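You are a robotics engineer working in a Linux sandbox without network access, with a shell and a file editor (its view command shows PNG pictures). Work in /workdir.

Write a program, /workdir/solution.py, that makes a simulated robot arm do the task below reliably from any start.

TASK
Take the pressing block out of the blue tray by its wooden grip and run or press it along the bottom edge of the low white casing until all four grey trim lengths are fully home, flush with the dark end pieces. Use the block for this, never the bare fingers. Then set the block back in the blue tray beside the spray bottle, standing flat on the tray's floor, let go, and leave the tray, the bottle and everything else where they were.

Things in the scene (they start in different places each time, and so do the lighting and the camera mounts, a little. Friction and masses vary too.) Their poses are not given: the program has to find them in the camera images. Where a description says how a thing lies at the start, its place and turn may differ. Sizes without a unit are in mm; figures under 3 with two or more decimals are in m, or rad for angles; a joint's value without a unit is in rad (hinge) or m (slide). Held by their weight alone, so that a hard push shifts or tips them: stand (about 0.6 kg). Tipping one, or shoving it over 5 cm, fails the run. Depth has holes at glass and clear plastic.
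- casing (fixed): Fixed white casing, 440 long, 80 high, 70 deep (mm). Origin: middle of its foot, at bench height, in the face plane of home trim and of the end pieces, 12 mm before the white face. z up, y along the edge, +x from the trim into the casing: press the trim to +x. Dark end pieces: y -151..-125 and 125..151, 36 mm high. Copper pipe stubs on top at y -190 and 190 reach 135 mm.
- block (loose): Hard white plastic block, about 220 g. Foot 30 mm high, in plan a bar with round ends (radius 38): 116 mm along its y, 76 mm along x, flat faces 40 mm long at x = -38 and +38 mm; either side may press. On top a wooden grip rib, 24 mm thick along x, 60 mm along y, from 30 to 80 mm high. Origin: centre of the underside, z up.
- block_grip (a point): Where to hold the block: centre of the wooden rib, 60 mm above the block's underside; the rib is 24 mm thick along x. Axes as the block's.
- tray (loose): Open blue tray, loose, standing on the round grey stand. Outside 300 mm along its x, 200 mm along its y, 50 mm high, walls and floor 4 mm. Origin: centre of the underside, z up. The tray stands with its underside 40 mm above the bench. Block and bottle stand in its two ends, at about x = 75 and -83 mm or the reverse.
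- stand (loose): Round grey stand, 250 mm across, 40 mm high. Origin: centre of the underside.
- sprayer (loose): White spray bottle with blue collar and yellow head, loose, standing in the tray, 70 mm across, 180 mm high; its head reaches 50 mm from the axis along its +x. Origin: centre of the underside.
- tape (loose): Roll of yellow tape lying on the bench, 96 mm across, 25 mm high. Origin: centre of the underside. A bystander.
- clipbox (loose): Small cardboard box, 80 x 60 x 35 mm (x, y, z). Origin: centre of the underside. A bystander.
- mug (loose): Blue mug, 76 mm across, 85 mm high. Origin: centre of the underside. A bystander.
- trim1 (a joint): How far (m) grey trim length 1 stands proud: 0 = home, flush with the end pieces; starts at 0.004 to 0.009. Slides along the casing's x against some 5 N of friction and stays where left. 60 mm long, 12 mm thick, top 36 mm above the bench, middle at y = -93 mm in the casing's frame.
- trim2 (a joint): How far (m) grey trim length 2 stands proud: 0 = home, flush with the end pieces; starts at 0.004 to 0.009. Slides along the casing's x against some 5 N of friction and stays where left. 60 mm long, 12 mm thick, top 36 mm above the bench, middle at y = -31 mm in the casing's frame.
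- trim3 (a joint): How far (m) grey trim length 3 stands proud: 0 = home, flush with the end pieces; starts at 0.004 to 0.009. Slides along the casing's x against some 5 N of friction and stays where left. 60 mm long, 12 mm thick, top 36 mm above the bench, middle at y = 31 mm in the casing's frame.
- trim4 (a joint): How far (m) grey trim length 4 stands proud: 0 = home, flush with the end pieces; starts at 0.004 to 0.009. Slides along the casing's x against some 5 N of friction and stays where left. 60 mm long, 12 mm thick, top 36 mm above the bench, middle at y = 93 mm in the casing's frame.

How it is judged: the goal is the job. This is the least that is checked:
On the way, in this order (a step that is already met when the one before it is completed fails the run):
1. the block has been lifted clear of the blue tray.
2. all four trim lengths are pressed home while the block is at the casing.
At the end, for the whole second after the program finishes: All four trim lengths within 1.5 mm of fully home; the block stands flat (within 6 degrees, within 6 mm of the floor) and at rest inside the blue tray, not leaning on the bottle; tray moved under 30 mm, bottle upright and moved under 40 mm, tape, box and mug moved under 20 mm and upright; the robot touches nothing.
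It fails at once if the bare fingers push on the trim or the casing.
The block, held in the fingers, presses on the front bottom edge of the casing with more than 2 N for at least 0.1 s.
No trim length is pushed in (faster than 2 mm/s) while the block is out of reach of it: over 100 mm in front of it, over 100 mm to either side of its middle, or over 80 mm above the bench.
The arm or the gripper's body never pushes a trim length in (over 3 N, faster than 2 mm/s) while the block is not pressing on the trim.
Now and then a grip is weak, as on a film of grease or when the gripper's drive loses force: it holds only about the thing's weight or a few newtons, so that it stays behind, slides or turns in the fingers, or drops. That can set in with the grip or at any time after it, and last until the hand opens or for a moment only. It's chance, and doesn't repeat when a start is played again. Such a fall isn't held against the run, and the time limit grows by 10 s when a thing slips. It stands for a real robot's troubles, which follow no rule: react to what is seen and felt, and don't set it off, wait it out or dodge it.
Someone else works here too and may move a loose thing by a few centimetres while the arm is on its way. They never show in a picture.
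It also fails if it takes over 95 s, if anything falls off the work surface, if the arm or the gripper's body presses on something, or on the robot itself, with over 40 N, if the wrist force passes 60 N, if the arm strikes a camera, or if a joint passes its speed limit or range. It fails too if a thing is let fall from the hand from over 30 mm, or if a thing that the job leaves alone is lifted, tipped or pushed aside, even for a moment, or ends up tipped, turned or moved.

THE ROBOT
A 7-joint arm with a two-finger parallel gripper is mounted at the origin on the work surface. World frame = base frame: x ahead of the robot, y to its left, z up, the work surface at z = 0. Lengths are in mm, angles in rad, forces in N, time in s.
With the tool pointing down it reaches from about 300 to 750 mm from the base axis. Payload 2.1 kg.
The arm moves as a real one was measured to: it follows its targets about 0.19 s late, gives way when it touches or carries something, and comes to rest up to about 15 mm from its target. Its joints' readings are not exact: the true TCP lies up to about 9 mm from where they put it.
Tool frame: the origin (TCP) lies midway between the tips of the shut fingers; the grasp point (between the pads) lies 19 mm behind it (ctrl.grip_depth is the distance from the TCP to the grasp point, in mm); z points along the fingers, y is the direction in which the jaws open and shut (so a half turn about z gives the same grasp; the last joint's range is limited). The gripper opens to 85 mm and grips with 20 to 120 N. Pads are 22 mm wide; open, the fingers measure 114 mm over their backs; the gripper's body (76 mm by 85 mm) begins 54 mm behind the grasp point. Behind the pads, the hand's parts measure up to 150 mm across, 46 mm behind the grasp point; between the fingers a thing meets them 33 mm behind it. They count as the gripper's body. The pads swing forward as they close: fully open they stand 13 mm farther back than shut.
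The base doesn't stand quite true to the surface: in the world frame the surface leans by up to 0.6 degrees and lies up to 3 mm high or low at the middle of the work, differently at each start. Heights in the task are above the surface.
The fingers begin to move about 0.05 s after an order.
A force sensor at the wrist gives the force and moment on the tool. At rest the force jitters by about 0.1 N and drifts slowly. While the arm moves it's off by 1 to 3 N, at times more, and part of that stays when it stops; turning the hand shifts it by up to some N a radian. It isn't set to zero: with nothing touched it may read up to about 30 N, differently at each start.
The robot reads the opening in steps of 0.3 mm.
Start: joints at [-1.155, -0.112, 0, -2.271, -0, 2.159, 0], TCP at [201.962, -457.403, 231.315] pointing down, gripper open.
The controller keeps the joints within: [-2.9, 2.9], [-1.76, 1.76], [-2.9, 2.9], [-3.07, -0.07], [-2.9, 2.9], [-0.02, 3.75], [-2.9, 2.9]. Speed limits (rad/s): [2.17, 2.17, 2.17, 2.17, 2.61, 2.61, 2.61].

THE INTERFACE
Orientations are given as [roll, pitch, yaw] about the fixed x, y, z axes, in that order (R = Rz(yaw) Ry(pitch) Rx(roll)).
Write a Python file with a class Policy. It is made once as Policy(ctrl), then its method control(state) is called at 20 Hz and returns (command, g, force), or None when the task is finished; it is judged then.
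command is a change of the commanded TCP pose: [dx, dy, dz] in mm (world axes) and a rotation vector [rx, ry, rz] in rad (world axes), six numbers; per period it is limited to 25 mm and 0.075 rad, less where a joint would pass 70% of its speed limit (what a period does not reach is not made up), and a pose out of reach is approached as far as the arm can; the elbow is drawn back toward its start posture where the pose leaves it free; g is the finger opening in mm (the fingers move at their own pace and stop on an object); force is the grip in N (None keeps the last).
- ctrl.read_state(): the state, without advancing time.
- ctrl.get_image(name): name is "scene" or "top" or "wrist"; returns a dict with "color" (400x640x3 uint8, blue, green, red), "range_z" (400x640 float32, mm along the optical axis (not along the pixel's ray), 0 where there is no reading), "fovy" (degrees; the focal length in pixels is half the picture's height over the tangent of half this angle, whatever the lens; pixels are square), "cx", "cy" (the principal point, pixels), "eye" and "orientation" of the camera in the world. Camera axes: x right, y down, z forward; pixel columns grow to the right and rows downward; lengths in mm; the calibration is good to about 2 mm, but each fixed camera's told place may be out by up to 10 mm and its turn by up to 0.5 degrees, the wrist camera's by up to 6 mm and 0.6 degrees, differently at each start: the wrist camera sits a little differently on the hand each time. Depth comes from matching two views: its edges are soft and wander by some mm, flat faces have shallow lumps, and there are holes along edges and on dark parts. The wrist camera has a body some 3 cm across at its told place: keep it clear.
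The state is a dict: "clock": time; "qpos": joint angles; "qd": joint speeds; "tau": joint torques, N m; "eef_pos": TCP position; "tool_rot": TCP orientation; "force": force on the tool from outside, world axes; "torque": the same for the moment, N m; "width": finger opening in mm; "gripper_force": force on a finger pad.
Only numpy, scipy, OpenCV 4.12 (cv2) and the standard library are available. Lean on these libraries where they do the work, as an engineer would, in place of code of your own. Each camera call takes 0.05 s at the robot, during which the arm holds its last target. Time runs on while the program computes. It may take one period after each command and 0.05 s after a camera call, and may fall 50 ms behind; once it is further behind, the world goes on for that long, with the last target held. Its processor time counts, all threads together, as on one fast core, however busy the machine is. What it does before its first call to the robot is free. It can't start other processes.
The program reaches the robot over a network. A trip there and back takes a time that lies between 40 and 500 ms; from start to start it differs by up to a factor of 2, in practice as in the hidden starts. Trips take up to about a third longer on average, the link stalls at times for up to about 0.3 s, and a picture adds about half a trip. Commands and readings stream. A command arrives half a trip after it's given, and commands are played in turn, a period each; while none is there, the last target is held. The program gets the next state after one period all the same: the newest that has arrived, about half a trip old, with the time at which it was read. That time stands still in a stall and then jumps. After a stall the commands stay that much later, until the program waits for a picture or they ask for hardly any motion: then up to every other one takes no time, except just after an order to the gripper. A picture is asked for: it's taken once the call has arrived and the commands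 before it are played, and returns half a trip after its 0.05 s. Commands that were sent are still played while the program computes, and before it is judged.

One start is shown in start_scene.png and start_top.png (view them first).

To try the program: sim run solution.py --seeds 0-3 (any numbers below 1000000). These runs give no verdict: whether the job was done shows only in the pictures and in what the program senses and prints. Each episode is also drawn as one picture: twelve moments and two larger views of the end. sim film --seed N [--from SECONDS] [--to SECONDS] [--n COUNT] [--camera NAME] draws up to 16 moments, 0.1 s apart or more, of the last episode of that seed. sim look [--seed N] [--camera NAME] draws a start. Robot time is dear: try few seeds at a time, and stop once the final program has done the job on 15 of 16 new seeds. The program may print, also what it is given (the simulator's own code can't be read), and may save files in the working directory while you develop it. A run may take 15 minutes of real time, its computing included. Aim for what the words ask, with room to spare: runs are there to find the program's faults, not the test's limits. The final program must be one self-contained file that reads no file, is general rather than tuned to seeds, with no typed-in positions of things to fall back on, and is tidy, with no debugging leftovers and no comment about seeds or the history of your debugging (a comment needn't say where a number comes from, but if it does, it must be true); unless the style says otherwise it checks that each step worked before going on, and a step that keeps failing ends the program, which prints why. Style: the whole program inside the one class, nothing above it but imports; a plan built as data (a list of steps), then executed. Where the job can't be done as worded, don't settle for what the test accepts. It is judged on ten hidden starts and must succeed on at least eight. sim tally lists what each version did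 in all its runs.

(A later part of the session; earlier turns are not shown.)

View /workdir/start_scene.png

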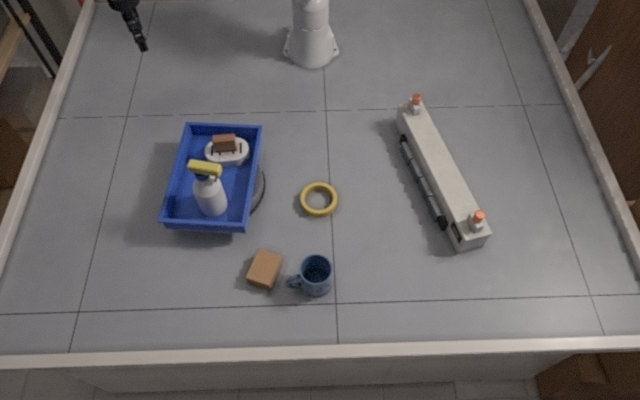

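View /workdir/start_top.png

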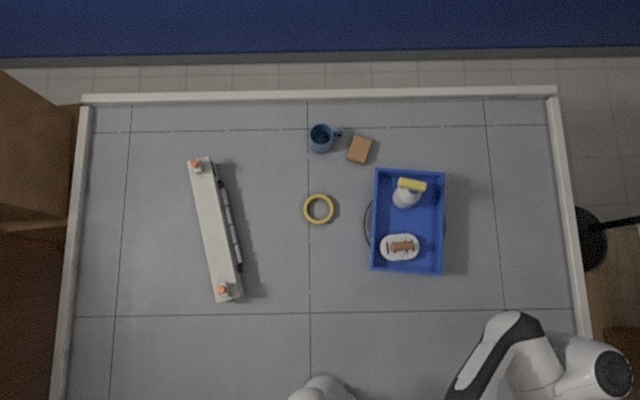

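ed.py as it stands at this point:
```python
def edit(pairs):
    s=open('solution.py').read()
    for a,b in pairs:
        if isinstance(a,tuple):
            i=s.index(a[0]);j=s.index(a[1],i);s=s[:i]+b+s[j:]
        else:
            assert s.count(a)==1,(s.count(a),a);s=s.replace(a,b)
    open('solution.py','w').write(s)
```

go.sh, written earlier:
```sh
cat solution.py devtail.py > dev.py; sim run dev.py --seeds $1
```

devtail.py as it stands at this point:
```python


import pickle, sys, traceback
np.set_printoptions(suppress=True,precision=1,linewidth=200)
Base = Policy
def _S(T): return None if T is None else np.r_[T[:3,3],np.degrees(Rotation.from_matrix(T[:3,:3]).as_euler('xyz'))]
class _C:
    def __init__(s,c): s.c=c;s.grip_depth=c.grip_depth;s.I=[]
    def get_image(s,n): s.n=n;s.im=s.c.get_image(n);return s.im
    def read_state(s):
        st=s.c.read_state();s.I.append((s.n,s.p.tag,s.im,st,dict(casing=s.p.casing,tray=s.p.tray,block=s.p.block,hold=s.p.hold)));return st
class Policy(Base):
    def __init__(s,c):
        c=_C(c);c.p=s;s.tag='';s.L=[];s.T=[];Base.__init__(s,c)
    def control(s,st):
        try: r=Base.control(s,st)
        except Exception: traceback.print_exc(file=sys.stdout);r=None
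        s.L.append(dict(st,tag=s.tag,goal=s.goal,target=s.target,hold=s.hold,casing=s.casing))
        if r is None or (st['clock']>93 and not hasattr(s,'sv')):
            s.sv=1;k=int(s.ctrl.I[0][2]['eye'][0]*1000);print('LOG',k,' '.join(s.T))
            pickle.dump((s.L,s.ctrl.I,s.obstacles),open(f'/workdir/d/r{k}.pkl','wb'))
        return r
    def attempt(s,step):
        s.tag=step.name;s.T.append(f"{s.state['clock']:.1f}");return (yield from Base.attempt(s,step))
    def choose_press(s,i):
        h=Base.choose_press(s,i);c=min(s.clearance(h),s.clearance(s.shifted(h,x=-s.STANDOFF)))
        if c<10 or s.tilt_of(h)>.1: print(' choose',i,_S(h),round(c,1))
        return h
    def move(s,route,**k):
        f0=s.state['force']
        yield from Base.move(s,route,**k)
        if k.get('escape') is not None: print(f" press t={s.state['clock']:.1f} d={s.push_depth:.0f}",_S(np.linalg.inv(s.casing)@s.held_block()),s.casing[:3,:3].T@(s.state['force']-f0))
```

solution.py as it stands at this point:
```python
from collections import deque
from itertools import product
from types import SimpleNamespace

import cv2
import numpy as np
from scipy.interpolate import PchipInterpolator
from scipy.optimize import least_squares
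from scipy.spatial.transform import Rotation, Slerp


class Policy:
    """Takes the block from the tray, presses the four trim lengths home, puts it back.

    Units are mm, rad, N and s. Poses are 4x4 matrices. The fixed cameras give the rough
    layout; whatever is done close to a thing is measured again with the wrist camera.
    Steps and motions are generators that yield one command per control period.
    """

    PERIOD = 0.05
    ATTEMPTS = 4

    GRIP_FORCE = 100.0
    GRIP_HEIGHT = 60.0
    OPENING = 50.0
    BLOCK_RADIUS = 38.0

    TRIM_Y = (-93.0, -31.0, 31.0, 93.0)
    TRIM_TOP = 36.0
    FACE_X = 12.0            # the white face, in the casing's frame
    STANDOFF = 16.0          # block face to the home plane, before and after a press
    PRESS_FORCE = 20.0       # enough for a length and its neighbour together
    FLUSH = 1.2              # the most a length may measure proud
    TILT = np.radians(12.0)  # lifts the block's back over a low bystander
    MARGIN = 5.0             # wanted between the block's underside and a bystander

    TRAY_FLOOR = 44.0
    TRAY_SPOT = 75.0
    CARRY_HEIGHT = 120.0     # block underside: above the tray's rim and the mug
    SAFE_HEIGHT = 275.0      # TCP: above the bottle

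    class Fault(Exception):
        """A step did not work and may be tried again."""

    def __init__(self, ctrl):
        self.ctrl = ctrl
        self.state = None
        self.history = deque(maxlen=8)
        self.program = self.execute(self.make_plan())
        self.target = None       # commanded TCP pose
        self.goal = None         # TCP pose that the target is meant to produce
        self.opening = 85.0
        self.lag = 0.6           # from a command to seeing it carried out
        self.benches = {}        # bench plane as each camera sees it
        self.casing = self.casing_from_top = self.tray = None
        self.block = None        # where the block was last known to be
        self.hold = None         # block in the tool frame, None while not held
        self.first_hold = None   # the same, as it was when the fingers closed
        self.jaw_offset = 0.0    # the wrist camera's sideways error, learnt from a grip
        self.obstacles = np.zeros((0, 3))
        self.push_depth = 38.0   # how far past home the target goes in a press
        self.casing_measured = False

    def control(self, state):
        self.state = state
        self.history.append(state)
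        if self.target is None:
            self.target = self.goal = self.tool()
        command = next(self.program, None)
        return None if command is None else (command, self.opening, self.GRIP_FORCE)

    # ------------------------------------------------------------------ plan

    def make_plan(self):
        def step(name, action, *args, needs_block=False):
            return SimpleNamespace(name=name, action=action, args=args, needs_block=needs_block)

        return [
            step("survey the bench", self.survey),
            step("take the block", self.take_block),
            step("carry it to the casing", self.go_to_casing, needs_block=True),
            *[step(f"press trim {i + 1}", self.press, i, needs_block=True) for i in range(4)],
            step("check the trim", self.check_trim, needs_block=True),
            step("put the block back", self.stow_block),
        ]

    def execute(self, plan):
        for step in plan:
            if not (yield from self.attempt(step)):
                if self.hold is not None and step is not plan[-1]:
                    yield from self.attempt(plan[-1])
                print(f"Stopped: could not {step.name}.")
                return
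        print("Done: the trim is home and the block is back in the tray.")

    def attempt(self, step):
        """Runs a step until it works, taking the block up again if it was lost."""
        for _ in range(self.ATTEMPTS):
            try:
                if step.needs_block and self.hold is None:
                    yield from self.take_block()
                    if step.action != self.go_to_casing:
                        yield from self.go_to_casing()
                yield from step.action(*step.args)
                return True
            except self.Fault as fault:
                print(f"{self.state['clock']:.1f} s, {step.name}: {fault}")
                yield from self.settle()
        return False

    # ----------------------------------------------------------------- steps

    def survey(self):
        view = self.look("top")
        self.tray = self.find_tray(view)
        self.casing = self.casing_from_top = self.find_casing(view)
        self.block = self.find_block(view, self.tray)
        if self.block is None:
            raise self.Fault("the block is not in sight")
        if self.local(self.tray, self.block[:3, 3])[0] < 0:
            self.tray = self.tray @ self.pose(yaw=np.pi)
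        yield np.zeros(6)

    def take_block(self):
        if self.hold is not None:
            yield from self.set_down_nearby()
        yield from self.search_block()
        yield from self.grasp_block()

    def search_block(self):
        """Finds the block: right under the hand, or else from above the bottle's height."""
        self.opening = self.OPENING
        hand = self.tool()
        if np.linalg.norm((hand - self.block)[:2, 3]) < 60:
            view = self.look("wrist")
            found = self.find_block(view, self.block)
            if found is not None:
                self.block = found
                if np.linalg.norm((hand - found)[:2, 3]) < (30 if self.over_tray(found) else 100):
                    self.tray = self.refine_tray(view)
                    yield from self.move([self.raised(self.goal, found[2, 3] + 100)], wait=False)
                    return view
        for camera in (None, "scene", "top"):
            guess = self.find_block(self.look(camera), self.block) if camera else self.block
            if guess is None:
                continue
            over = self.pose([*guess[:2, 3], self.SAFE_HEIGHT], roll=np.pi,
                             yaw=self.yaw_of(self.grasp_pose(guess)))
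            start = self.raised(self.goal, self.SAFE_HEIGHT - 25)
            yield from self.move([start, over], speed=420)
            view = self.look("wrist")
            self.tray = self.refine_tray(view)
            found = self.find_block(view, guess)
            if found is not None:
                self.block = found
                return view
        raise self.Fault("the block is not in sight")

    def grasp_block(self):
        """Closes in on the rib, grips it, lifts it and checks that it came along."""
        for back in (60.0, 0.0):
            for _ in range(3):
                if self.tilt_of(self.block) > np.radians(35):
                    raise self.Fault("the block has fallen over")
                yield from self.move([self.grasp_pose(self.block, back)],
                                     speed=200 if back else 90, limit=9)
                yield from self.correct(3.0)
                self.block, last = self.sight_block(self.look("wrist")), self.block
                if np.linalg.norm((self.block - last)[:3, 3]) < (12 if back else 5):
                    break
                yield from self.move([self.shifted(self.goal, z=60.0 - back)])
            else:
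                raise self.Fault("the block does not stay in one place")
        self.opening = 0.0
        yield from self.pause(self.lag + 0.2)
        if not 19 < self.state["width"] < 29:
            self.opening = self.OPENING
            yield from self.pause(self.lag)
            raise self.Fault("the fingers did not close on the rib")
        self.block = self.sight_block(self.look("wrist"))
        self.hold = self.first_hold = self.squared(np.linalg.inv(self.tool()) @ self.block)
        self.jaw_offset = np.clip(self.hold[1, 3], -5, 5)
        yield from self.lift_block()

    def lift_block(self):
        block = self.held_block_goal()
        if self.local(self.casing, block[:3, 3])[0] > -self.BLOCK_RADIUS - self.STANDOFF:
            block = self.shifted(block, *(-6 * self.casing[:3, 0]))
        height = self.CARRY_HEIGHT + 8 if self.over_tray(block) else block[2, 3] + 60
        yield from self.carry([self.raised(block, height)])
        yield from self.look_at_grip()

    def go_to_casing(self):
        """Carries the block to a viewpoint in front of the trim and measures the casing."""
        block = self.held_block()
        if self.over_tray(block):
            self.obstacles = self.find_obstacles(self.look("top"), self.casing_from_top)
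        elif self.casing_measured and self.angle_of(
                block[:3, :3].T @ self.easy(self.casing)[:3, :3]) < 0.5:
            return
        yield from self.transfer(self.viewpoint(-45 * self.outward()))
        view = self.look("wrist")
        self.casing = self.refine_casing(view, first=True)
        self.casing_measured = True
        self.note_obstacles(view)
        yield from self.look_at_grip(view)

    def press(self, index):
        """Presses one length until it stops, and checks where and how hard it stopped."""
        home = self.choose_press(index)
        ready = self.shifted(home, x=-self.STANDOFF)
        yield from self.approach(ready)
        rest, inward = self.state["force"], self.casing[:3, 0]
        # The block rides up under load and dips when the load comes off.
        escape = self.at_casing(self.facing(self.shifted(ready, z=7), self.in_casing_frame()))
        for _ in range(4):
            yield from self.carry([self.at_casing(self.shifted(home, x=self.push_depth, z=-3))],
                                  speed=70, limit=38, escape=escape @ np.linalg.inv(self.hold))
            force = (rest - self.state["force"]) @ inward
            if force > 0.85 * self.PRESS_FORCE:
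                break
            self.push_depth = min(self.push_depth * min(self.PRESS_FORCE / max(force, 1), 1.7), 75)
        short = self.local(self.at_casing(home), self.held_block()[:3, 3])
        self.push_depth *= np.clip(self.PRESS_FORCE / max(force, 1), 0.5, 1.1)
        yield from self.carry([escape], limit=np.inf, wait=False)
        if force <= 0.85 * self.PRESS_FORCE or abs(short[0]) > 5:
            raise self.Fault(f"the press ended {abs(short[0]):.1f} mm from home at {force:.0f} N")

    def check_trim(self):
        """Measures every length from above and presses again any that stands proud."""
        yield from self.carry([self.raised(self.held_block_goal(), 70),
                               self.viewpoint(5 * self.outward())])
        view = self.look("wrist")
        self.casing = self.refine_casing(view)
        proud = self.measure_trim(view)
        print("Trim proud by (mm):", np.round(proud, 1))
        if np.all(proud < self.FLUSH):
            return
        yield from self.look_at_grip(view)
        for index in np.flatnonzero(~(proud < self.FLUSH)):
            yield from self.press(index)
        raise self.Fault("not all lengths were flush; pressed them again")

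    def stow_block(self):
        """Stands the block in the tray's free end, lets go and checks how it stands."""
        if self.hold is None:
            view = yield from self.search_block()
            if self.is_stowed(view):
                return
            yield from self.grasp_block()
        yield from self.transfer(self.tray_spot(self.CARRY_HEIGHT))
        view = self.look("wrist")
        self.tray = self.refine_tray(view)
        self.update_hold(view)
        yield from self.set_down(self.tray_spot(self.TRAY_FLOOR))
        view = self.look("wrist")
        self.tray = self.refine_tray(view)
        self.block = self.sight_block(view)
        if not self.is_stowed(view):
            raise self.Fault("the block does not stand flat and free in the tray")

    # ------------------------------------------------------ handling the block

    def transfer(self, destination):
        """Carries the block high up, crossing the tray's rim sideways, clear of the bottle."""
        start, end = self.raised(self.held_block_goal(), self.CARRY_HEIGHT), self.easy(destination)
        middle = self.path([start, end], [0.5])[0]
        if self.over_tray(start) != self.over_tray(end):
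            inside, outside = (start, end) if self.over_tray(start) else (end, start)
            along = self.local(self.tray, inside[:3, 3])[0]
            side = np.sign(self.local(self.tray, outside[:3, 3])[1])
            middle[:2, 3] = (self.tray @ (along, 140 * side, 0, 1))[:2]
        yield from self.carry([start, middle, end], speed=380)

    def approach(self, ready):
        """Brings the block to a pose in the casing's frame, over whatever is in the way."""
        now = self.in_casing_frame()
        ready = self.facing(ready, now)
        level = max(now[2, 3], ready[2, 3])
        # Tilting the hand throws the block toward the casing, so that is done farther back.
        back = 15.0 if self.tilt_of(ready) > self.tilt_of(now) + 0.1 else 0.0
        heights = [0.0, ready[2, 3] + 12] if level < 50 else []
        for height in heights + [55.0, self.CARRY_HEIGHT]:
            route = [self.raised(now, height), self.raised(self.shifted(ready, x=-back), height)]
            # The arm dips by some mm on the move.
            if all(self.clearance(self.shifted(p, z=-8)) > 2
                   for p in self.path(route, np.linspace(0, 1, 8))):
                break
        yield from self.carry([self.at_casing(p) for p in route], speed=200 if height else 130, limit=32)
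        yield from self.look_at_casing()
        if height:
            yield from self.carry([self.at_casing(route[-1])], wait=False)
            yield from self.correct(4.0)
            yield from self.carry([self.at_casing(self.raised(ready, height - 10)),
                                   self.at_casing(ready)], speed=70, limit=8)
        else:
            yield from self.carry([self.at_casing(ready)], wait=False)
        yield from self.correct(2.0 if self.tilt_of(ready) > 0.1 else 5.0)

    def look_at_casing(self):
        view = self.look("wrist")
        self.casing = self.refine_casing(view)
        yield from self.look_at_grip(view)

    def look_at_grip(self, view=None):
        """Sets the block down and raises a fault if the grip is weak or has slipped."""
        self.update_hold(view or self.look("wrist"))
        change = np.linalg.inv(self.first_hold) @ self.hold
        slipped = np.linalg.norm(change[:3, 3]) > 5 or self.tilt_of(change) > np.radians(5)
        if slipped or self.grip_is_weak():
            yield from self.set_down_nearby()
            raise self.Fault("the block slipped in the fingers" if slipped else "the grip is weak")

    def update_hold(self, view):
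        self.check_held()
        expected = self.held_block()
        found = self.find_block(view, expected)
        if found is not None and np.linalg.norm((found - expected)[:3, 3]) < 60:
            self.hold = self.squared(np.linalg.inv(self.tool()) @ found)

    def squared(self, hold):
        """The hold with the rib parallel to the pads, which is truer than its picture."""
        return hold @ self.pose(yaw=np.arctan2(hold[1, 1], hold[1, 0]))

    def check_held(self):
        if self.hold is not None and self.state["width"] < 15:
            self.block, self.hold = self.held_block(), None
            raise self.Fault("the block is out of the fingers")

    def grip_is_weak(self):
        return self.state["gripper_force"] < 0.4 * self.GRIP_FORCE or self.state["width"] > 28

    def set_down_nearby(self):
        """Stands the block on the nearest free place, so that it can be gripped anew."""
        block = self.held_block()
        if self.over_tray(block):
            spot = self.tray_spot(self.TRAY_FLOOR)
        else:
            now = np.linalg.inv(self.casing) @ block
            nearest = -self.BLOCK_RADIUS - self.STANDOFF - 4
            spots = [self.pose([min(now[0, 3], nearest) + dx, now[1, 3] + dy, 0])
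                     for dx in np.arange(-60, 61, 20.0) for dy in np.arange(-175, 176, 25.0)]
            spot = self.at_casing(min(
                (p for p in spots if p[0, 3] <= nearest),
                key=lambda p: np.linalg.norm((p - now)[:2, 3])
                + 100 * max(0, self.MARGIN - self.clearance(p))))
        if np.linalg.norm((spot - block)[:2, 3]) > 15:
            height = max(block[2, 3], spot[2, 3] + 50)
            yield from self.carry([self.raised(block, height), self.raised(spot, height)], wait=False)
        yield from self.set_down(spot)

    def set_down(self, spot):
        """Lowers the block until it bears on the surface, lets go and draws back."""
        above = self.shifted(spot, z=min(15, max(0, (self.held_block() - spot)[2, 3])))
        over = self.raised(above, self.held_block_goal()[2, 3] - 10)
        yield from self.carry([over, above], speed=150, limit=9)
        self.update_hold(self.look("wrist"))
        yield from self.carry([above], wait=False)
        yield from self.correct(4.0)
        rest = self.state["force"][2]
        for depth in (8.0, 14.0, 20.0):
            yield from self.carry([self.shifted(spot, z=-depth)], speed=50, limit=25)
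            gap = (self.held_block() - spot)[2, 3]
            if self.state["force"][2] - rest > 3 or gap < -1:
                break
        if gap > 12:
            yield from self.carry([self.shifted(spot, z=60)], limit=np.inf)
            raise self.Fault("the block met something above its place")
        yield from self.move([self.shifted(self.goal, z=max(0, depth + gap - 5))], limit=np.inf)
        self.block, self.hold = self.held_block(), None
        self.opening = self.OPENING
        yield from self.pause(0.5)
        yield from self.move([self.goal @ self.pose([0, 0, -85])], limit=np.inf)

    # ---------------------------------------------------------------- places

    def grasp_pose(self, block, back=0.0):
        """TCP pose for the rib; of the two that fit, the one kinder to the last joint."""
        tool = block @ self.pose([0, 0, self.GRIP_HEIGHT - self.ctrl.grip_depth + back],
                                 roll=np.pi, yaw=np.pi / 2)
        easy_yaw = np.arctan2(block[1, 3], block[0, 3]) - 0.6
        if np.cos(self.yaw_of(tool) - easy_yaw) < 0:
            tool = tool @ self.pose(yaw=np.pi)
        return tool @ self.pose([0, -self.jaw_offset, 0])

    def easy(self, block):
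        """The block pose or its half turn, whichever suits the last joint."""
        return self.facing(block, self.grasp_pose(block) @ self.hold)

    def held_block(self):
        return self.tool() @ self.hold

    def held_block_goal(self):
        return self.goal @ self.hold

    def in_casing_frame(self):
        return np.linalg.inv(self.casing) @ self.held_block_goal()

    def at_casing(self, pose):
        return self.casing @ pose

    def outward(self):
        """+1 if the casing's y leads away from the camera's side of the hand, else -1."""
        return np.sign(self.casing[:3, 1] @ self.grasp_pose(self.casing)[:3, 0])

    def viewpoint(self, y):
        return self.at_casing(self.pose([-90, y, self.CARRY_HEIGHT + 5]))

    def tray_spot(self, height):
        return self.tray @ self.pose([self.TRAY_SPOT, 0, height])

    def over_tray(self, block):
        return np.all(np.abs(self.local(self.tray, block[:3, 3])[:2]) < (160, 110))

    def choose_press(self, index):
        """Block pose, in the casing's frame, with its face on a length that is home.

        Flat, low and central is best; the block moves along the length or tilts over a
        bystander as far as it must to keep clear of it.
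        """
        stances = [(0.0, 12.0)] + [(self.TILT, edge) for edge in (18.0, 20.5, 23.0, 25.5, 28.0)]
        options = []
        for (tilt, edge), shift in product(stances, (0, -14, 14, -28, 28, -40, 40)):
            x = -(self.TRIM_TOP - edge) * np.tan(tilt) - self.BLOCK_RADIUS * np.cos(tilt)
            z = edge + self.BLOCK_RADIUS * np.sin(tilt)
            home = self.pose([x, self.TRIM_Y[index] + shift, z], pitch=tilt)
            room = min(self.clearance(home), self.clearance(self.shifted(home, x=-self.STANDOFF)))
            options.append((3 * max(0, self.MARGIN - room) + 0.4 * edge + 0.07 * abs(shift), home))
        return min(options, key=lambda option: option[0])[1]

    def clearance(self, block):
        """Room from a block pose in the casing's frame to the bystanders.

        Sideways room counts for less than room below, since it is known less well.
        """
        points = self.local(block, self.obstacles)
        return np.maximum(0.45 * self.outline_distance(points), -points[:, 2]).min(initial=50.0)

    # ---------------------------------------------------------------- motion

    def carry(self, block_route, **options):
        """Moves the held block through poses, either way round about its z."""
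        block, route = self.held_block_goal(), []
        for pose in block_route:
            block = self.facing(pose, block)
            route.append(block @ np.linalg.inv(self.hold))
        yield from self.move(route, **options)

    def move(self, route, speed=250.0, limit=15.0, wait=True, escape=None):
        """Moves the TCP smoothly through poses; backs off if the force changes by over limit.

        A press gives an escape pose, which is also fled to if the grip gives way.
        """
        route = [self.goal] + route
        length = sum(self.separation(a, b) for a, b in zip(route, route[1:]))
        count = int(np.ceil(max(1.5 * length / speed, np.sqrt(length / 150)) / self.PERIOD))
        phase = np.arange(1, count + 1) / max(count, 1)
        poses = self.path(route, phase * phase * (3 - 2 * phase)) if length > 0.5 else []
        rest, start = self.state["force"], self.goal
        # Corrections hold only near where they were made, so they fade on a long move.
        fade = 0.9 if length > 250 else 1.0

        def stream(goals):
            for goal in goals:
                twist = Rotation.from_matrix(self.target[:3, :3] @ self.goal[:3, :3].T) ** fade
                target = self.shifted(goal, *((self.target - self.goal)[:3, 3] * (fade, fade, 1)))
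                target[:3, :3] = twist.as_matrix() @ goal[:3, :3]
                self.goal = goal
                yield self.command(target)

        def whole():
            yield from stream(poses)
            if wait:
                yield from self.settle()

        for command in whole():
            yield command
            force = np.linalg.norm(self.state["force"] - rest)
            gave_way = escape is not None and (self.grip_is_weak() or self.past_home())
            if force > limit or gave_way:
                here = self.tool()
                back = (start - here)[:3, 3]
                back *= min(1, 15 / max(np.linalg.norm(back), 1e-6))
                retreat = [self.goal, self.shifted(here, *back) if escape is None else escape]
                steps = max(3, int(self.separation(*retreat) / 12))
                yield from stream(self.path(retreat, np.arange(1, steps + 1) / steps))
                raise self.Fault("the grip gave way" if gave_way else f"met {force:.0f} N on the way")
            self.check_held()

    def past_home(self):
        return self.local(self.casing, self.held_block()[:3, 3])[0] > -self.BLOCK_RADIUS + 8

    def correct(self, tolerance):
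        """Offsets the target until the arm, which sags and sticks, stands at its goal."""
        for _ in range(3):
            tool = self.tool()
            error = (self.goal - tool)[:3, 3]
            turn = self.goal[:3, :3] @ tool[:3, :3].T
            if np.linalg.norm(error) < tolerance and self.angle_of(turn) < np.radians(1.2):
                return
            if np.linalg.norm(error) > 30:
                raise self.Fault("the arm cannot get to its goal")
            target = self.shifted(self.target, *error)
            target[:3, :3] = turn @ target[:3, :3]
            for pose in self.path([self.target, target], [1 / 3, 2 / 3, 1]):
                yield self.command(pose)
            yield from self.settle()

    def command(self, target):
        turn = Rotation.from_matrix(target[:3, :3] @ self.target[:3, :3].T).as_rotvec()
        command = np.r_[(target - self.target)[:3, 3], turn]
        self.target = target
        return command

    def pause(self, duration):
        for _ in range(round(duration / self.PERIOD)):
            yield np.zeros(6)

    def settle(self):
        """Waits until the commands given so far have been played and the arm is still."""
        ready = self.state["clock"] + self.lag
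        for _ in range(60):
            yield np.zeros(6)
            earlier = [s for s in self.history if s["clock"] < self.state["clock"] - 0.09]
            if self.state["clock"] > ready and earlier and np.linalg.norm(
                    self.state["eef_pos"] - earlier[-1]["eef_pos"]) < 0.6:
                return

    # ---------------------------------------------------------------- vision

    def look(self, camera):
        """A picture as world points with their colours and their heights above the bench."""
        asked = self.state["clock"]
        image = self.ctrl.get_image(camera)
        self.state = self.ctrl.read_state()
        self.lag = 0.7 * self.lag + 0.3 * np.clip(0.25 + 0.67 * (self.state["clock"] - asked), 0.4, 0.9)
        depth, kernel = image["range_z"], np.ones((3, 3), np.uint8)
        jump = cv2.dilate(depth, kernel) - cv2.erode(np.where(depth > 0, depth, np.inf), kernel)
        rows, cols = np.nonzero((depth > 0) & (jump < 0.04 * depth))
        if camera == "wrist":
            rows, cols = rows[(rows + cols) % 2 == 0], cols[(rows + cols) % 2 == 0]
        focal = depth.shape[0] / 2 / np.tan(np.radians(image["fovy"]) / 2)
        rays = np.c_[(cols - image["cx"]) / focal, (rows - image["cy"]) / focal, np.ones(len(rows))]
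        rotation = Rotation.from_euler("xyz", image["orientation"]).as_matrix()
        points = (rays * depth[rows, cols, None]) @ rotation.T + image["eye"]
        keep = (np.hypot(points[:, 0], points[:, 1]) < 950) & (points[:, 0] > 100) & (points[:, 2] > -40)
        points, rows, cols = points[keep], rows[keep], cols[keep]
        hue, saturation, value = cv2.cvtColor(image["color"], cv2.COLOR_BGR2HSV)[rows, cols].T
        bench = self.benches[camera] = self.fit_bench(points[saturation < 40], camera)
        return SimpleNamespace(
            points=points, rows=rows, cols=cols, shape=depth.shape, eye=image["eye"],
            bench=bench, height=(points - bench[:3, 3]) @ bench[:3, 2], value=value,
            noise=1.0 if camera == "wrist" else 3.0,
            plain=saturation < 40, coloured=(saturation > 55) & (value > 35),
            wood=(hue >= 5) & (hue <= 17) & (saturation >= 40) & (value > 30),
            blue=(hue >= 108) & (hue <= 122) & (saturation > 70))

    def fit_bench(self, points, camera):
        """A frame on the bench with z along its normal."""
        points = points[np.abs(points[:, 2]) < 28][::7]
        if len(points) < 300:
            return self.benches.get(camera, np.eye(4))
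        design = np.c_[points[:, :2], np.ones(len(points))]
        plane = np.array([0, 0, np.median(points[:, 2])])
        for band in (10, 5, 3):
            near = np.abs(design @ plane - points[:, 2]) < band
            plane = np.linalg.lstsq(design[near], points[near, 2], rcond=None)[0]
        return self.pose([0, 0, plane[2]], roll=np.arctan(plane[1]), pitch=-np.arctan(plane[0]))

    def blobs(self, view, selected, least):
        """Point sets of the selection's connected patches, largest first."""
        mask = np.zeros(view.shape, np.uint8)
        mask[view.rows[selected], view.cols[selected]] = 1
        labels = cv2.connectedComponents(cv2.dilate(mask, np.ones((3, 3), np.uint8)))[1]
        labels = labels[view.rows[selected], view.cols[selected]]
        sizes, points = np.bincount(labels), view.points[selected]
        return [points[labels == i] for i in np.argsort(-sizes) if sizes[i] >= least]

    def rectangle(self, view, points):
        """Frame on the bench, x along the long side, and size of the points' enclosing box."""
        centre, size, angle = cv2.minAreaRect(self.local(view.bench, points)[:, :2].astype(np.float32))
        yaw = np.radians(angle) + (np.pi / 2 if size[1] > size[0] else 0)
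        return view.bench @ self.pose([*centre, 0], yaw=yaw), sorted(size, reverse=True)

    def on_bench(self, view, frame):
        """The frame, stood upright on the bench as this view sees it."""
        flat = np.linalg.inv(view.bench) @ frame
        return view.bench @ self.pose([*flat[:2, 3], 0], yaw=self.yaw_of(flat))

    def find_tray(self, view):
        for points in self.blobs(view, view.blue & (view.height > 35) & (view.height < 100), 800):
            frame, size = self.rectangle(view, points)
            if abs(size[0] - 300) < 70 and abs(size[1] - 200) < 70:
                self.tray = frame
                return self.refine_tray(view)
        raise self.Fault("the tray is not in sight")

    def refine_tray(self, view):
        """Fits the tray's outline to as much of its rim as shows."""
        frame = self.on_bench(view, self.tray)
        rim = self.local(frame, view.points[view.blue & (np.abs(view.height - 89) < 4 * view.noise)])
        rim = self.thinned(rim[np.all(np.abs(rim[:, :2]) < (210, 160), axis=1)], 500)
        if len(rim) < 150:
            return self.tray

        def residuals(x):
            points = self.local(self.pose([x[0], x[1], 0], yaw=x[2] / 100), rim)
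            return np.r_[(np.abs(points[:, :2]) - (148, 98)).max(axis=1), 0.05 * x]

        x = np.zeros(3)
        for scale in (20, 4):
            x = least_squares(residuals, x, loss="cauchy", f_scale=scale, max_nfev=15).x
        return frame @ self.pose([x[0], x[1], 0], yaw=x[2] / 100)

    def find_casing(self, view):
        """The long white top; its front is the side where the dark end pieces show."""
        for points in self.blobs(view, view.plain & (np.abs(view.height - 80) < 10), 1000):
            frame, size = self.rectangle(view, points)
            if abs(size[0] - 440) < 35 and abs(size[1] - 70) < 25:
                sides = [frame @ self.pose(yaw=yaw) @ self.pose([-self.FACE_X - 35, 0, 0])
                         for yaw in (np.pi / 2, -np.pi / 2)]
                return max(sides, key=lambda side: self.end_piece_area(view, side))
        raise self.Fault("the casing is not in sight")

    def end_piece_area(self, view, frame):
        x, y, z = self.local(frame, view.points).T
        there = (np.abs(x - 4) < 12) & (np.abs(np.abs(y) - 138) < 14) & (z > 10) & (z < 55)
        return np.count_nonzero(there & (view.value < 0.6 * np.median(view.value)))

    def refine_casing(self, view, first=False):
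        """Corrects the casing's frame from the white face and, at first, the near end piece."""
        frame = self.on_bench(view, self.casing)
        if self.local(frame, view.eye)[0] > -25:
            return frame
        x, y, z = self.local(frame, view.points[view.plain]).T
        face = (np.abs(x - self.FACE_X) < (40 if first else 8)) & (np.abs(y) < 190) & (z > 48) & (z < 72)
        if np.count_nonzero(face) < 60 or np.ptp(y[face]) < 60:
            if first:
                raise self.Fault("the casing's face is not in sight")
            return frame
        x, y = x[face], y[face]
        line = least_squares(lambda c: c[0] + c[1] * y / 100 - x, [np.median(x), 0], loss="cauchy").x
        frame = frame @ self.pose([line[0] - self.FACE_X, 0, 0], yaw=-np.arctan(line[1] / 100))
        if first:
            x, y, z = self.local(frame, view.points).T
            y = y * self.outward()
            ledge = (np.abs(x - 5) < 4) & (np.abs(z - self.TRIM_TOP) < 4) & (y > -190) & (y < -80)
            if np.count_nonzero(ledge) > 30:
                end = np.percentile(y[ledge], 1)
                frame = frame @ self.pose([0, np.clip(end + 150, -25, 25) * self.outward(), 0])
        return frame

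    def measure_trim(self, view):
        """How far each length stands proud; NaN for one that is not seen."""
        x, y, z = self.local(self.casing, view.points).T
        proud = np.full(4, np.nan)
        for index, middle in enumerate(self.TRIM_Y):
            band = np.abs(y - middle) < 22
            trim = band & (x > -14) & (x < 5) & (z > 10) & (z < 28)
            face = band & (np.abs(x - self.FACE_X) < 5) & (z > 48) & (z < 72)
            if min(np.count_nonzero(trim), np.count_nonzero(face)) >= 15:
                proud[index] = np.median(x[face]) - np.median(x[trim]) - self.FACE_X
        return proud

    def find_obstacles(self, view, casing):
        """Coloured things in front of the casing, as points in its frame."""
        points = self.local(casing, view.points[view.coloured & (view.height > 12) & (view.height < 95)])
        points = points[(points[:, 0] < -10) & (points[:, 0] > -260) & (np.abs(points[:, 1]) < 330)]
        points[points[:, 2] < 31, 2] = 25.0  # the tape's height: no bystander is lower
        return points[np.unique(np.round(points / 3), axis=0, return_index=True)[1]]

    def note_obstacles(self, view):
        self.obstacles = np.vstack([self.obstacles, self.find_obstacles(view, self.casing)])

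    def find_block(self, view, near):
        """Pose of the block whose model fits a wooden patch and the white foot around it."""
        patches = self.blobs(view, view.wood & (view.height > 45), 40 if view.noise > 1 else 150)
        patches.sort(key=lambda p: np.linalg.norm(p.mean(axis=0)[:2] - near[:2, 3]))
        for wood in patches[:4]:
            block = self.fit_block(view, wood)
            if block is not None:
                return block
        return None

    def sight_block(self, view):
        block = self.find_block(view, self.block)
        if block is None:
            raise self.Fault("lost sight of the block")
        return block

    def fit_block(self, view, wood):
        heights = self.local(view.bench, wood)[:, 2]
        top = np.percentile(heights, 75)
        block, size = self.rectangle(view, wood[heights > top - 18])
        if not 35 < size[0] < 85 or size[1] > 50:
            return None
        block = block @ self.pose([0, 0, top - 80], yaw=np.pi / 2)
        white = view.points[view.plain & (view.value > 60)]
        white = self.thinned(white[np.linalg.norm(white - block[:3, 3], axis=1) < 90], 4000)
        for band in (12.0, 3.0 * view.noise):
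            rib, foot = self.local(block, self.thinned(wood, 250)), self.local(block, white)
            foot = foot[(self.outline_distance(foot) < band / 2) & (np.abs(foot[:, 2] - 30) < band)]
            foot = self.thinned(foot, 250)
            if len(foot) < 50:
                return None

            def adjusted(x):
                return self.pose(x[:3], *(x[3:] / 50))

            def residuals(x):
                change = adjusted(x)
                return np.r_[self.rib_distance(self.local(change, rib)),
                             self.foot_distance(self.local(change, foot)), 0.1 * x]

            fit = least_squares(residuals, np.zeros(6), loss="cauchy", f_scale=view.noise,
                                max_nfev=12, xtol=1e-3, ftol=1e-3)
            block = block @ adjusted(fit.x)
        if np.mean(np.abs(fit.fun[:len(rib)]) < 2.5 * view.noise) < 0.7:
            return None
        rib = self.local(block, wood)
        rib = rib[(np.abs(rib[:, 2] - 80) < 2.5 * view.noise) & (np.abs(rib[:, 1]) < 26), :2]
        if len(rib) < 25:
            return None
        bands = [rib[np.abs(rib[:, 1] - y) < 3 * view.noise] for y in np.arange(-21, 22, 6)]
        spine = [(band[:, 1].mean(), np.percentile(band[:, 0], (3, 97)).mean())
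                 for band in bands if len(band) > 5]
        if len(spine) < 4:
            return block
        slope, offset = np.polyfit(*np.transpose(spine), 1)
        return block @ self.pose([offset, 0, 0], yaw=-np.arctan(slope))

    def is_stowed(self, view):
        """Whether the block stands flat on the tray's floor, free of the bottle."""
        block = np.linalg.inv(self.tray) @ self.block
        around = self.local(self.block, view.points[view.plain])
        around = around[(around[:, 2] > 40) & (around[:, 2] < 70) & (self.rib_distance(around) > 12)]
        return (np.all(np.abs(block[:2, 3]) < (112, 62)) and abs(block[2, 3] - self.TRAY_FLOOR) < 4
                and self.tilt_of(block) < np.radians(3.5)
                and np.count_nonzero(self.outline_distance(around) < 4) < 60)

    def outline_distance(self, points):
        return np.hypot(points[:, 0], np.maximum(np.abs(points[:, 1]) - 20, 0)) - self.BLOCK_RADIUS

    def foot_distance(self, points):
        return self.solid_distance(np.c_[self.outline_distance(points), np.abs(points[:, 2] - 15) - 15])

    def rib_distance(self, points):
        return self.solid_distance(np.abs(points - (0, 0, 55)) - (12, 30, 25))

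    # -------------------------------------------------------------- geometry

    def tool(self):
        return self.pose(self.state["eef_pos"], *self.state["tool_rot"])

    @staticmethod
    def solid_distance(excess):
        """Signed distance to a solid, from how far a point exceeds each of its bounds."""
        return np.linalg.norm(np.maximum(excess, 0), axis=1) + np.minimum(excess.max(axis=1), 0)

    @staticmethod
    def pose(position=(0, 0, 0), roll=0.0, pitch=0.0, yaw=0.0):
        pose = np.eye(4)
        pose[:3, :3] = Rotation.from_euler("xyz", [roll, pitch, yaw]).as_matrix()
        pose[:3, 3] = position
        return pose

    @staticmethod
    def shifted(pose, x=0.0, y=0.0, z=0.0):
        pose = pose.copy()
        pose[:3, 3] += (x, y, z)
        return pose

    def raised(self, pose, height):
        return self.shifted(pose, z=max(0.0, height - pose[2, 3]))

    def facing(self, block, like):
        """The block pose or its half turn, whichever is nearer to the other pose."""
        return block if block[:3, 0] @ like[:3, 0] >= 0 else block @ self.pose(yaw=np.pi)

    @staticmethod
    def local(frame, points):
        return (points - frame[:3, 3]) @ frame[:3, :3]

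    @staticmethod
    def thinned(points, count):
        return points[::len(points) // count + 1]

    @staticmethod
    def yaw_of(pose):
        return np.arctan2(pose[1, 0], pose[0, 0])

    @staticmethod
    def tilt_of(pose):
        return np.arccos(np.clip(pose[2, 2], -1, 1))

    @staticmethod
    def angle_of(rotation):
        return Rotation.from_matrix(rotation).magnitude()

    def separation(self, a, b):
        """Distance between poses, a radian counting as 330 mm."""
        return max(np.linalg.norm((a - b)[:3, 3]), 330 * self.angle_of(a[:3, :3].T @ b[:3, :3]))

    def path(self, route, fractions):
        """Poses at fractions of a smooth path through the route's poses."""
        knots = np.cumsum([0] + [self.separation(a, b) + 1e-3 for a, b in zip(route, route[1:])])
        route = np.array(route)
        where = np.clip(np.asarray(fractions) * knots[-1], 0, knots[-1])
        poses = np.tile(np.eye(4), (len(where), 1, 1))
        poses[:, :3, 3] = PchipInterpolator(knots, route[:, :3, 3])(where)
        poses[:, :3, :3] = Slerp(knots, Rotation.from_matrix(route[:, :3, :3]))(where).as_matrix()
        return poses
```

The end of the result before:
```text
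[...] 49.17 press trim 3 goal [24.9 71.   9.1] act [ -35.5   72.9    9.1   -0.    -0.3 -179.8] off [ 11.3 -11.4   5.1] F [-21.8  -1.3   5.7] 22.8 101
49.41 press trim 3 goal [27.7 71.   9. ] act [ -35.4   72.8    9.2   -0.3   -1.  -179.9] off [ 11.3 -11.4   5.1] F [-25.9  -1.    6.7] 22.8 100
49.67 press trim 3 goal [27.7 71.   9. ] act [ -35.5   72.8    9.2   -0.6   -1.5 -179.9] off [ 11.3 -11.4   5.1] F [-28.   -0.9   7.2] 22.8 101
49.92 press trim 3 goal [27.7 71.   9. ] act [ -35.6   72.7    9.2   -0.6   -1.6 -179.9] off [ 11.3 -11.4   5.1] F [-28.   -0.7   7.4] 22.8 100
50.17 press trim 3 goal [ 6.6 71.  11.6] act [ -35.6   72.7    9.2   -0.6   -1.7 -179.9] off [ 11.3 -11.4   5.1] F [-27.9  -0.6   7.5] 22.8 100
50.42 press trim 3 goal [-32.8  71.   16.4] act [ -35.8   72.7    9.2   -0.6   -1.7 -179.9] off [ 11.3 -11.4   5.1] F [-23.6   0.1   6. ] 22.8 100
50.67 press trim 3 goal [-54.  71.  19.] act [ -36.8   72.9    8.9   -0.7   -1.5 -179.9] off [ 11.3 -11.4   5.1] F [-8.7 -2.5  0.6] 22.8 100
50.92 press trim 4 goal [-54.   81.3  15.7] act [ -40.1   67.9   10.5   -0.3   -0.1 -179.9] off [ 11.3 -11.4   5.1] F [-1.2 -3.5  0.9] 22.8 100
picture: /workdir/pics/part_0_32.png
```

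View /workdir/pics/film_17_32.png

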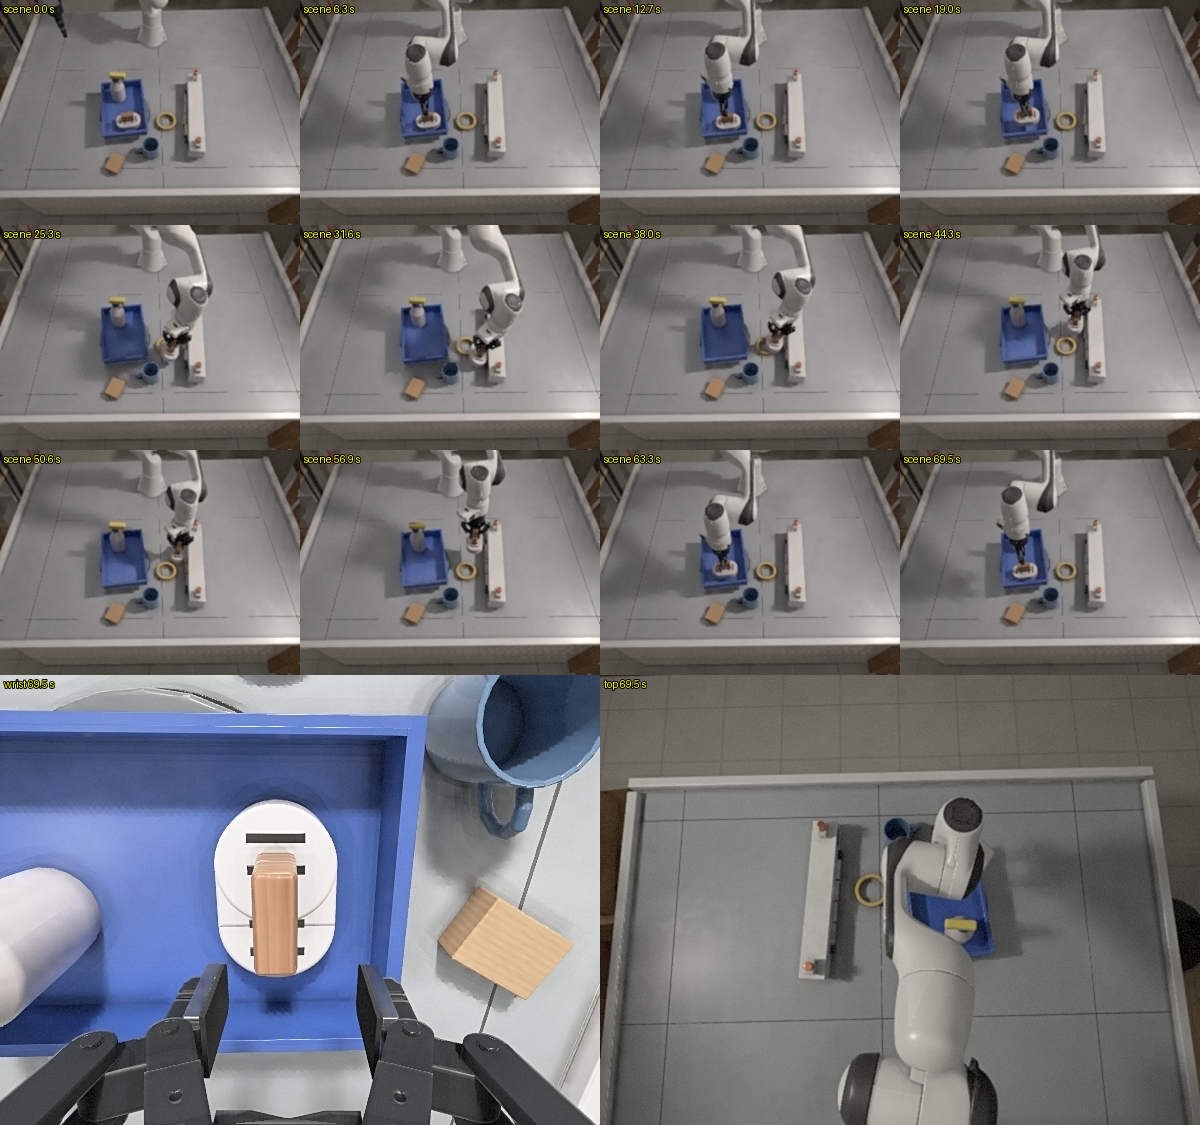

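```bash
cd /workdir; python3 - <<'E'
from ed import edit
edit([
('''        self.history.append(state)
''','''        self.history.append(state)
        self.now = max(self.now + self.PERIOD, state["clock"])
'''),
('''        self.history = deque(maxlen=8)
''','''        self.history = deque(maxlen=8)
        self.now = 0.0           # the robot's clock, kept running while the link stalls
'''),
('ready = self.state["clock"] + self.lag','ready = self.now + self.lag'),
('''        asked = self.state["clock"]
''',''),
('''        self.lag = 0.7 * self.lag + 0.3 * np.clip(0.25 + 0.67 * (self.state["clock"] - asked), 0.4, 0.9)
''','''        round_trip = (self.state["clock"] - self.now) / 1.5
        self.lag += 0.3 * (np.clip(round_trip + 0.3, 0.45, 0.9) - self.lag)
        self.now = self.state["clock"]
'''),
])
s=open('devtail.py').read()
s=s.replace("        try: r=","        if not s.L: s.first=s.ctrl.c.get_image('scene');st=s.ctrl.c.read_state()\n        try: r=")
s=s.replace("            pickle.dump","            np.save(f'/workdir/d/ba{k}.npy',np.array([s.first['color'],s.ctrl.c.get_image('scene')['color']]))\n            pickle.dump")
s=s.replace('''        if k.get('escape') is not None: print''','''        if 0: print''')
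open('devtail.py','w').write(s)
E
cat > ba.py <<'E'
import sys,numpy as np,cv2
o=[]
for k in sys.argv[1:]:
    a,b=np.load(f'd/ba{k}.npy');d=np.clip(128+2*(b.astype(int)-a),0,255).astype('u1')
    r=np.hstack([b[70:340,90:570],d[70:340,90:570]]);cv2.putText(r,k,(5,20),0,.6,(0,0,255),2);o.append(r)
if len(o)%2:o.append(o[0]*0)
cv2.imwrite('m.png',np.vstack([np.hstack(o[i:i+2]) for i in range(0,len(o),2)]))
E
sh go.sh 22,64,17,38,44,100,101,102 | tee out.txt | grep -v drawn; python3 ba.py $(grep LOG out.txt | awk '{print $2}')
```

View /workdir/m.png

```text
seed 22: ran (54.81 s, 0.18 s of it while the program computed)
  peaks (forces smoothed over 0.04 s; joint_speed as a share of its limit): {'wrist_N': 22.83, 'joint_speed': 0.4}
  printed:
     choose 3 [-38.9  93.   35.9   0.   12.    0. ] 6.0
    Trim proud by (mm): [ 0.1 -0.1 -0.1  0. ]
    Done: the trim is home and the block is back in the tray.
    LOG 345235 0.2 0.5 11.4 14.9 24.3 29.8 34.2 41.5 43.8
seed 64: ran (73.45 s, 0.19 s of it while the program computed)
  peaks (forces smoothed over 0.04 s; joint_speed as a share of its limit): {'wrist_N': 22.03, 'joint_speed': 0.58}
  printed:
     choose 1 [-38.9 -31.   35.9   0.   12.    0. ] 6.5
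     choose 2 [-38.9  31.   35.9   0.   12.    0. ] 6.5
    39.5 s, press trim 3: the press ended 5.5 mm from home at 18 N
     choose 2 [-38.9  31.   35.9   0.   12.    0. ] 6.5
    47.1 s, press trim 3: the press ended 6.2 mm from home at 22 N
     choose 2 [-38.9  31.   35.9   0.   12.    0. ] 6.5
    54.9 s, press trim 3: the press ended 5.8 mm from home at 20 N
     choose 2 [-38.9  31.   35.9   0.   12.    0. ] 6.5
    62.3 s, press trim 3: the press ended 6.0 mm from home at 20 N
    Stopped: could not press trim 3.
    LOG 377377 0.2 0.5 10.9 13.6 23.2 32.0 62.9
seed 17: ran (78.94 s, 0.4 s of it while the program computed)
  peaks (forces smoothed over 0.04 s; joint_speed as a share of its limit): {'wrist_N': 22.24, 'joint_speed': 0.56}
  printed:
     choose 1 [-38. -31.  12.   0.   0.   0.] 6.3
     choose 2 [-40.5  31.   28.4   0.   12.    0. ] 5.3
     choose 3 [-39.9  93.   30.9   0.   12.    0. ] 6.5
    44.7 s, press trim 4: the press ended 6.0 mm from home at 21 N
     choose 3 [-39.9  93.   30.9   0.   12.    0. ] 6.5
    52.8 s, press trim 4: the press ended 5.4 mm from home at 21 N
     choose 3 [-39.9  93.   30.9   0.   12.    0. ] 6.5
    60.1 s, press trim 4: the press ended 5.4 mm from home at 20 N
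     choose 3 [-39.9  93.   30.9   0.   12.    0. ] 6.5
    67.4 s, press trim 4: the press ended 5.6 mm from home at 20 N
    Stopped: could not press trim 4.
    LOG 371550 0.2 0.6 11.2 14.2 23.1 28.4 37.0 68.0
seed 38: ran (53.16 s, 0.17 s of it while the program computed)
  peaks (forces smoothed over 0.04 s; joint_speed as a share of its limit): {'wrist_N': 23.89, 'joint_speed': 0.48}
  printed:
     choose 0 [-38. -53.  12.   0.   0.   0.] 5.2
    Trim proud by (mm): [ 0.1  0.   0.2 -0.2]
    Done: the trim is home and the block is back in the tray.
    LOG 340896 0.2 0.7 12.0 15.8 24.3 29.9 34.6 39.2 41.3
seed 44: ran (59.18 s, 0.27 s of it while the program computed)
  peaks (forces smoothed over 0.04 s; joint_speed as a share of its limit): {'wrist_N': 22.5, 'joint_speed': 0.53}
  printed:
     choose 0 [-41.  -53.   25.9   0.   12.    0. ] 2.5
     choose 1 [-38. -31.  12.   0.   0.   0.] 9.2
     choose 2 [-41.   31.   25.9   0.   12.    0. ] 5.5
     choose 3 [-41.   93.   25.9   0.   12.    0. ] 5.5
    Trim proud by (mm): [ 0.3  0.2  0.1 -0.5]
    Done: the trim is home and the block is back in the tray.
    LOG 362259 0.2 0.6 10.4 14.1 23.9 29.6 38.4 45.8 47.9
seed 100: ran (53.57 s, 0.58 s of it while the program computed)
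  peaks (forces smoothed over 0.04 s; joint_speed as a share of its limit): {'wrist_N': 22.05, 'joint_speed': 0.59}
  printed:
    Trim proud by (mm): [ 0.2  0.3  0.3 -0.4]
    Done: the trim is home and the block is back in the tray.
    LOG 372445 0.2 0.6 12.0 15.9 24.9 30.3 34.8 39.2 41.5
seed 101: ran (51.57 s, 0.12 s of it while the program computed)
  peaks (forces smoothed over 0.04 s; joint_speed as a share of its limit): {'wrist_N': 23.09, 'joint_speed': 0.45}
  printed:
    Trim proud by (mm): [ 0.4 -0.6 -0.2 -0.2]
    Done: the trim is home and the block is back in the tray.
    LOG 339873 0.2 0.5 10.8 14.7 23.9 28.9 33.5 37.6 39.5
seed 102: ran (51.78 s, 0.52 s of it while the program computed)
  peaks (forces smoothed over 0.04 s; joint_speed as a share of its limit): {'wrist_N': 22.42, 'joint_speed': 0.42}
  printed:
    Trim proud by (mm): [ 1.2 -0.8 -0.1 -0. ]
    Done: the trim is home and the block is back in the tray.
    LOG 349279 0.2 0.5 10.2 14.4 23.8 29.2 33.7 38.1 40.1
8 run
```

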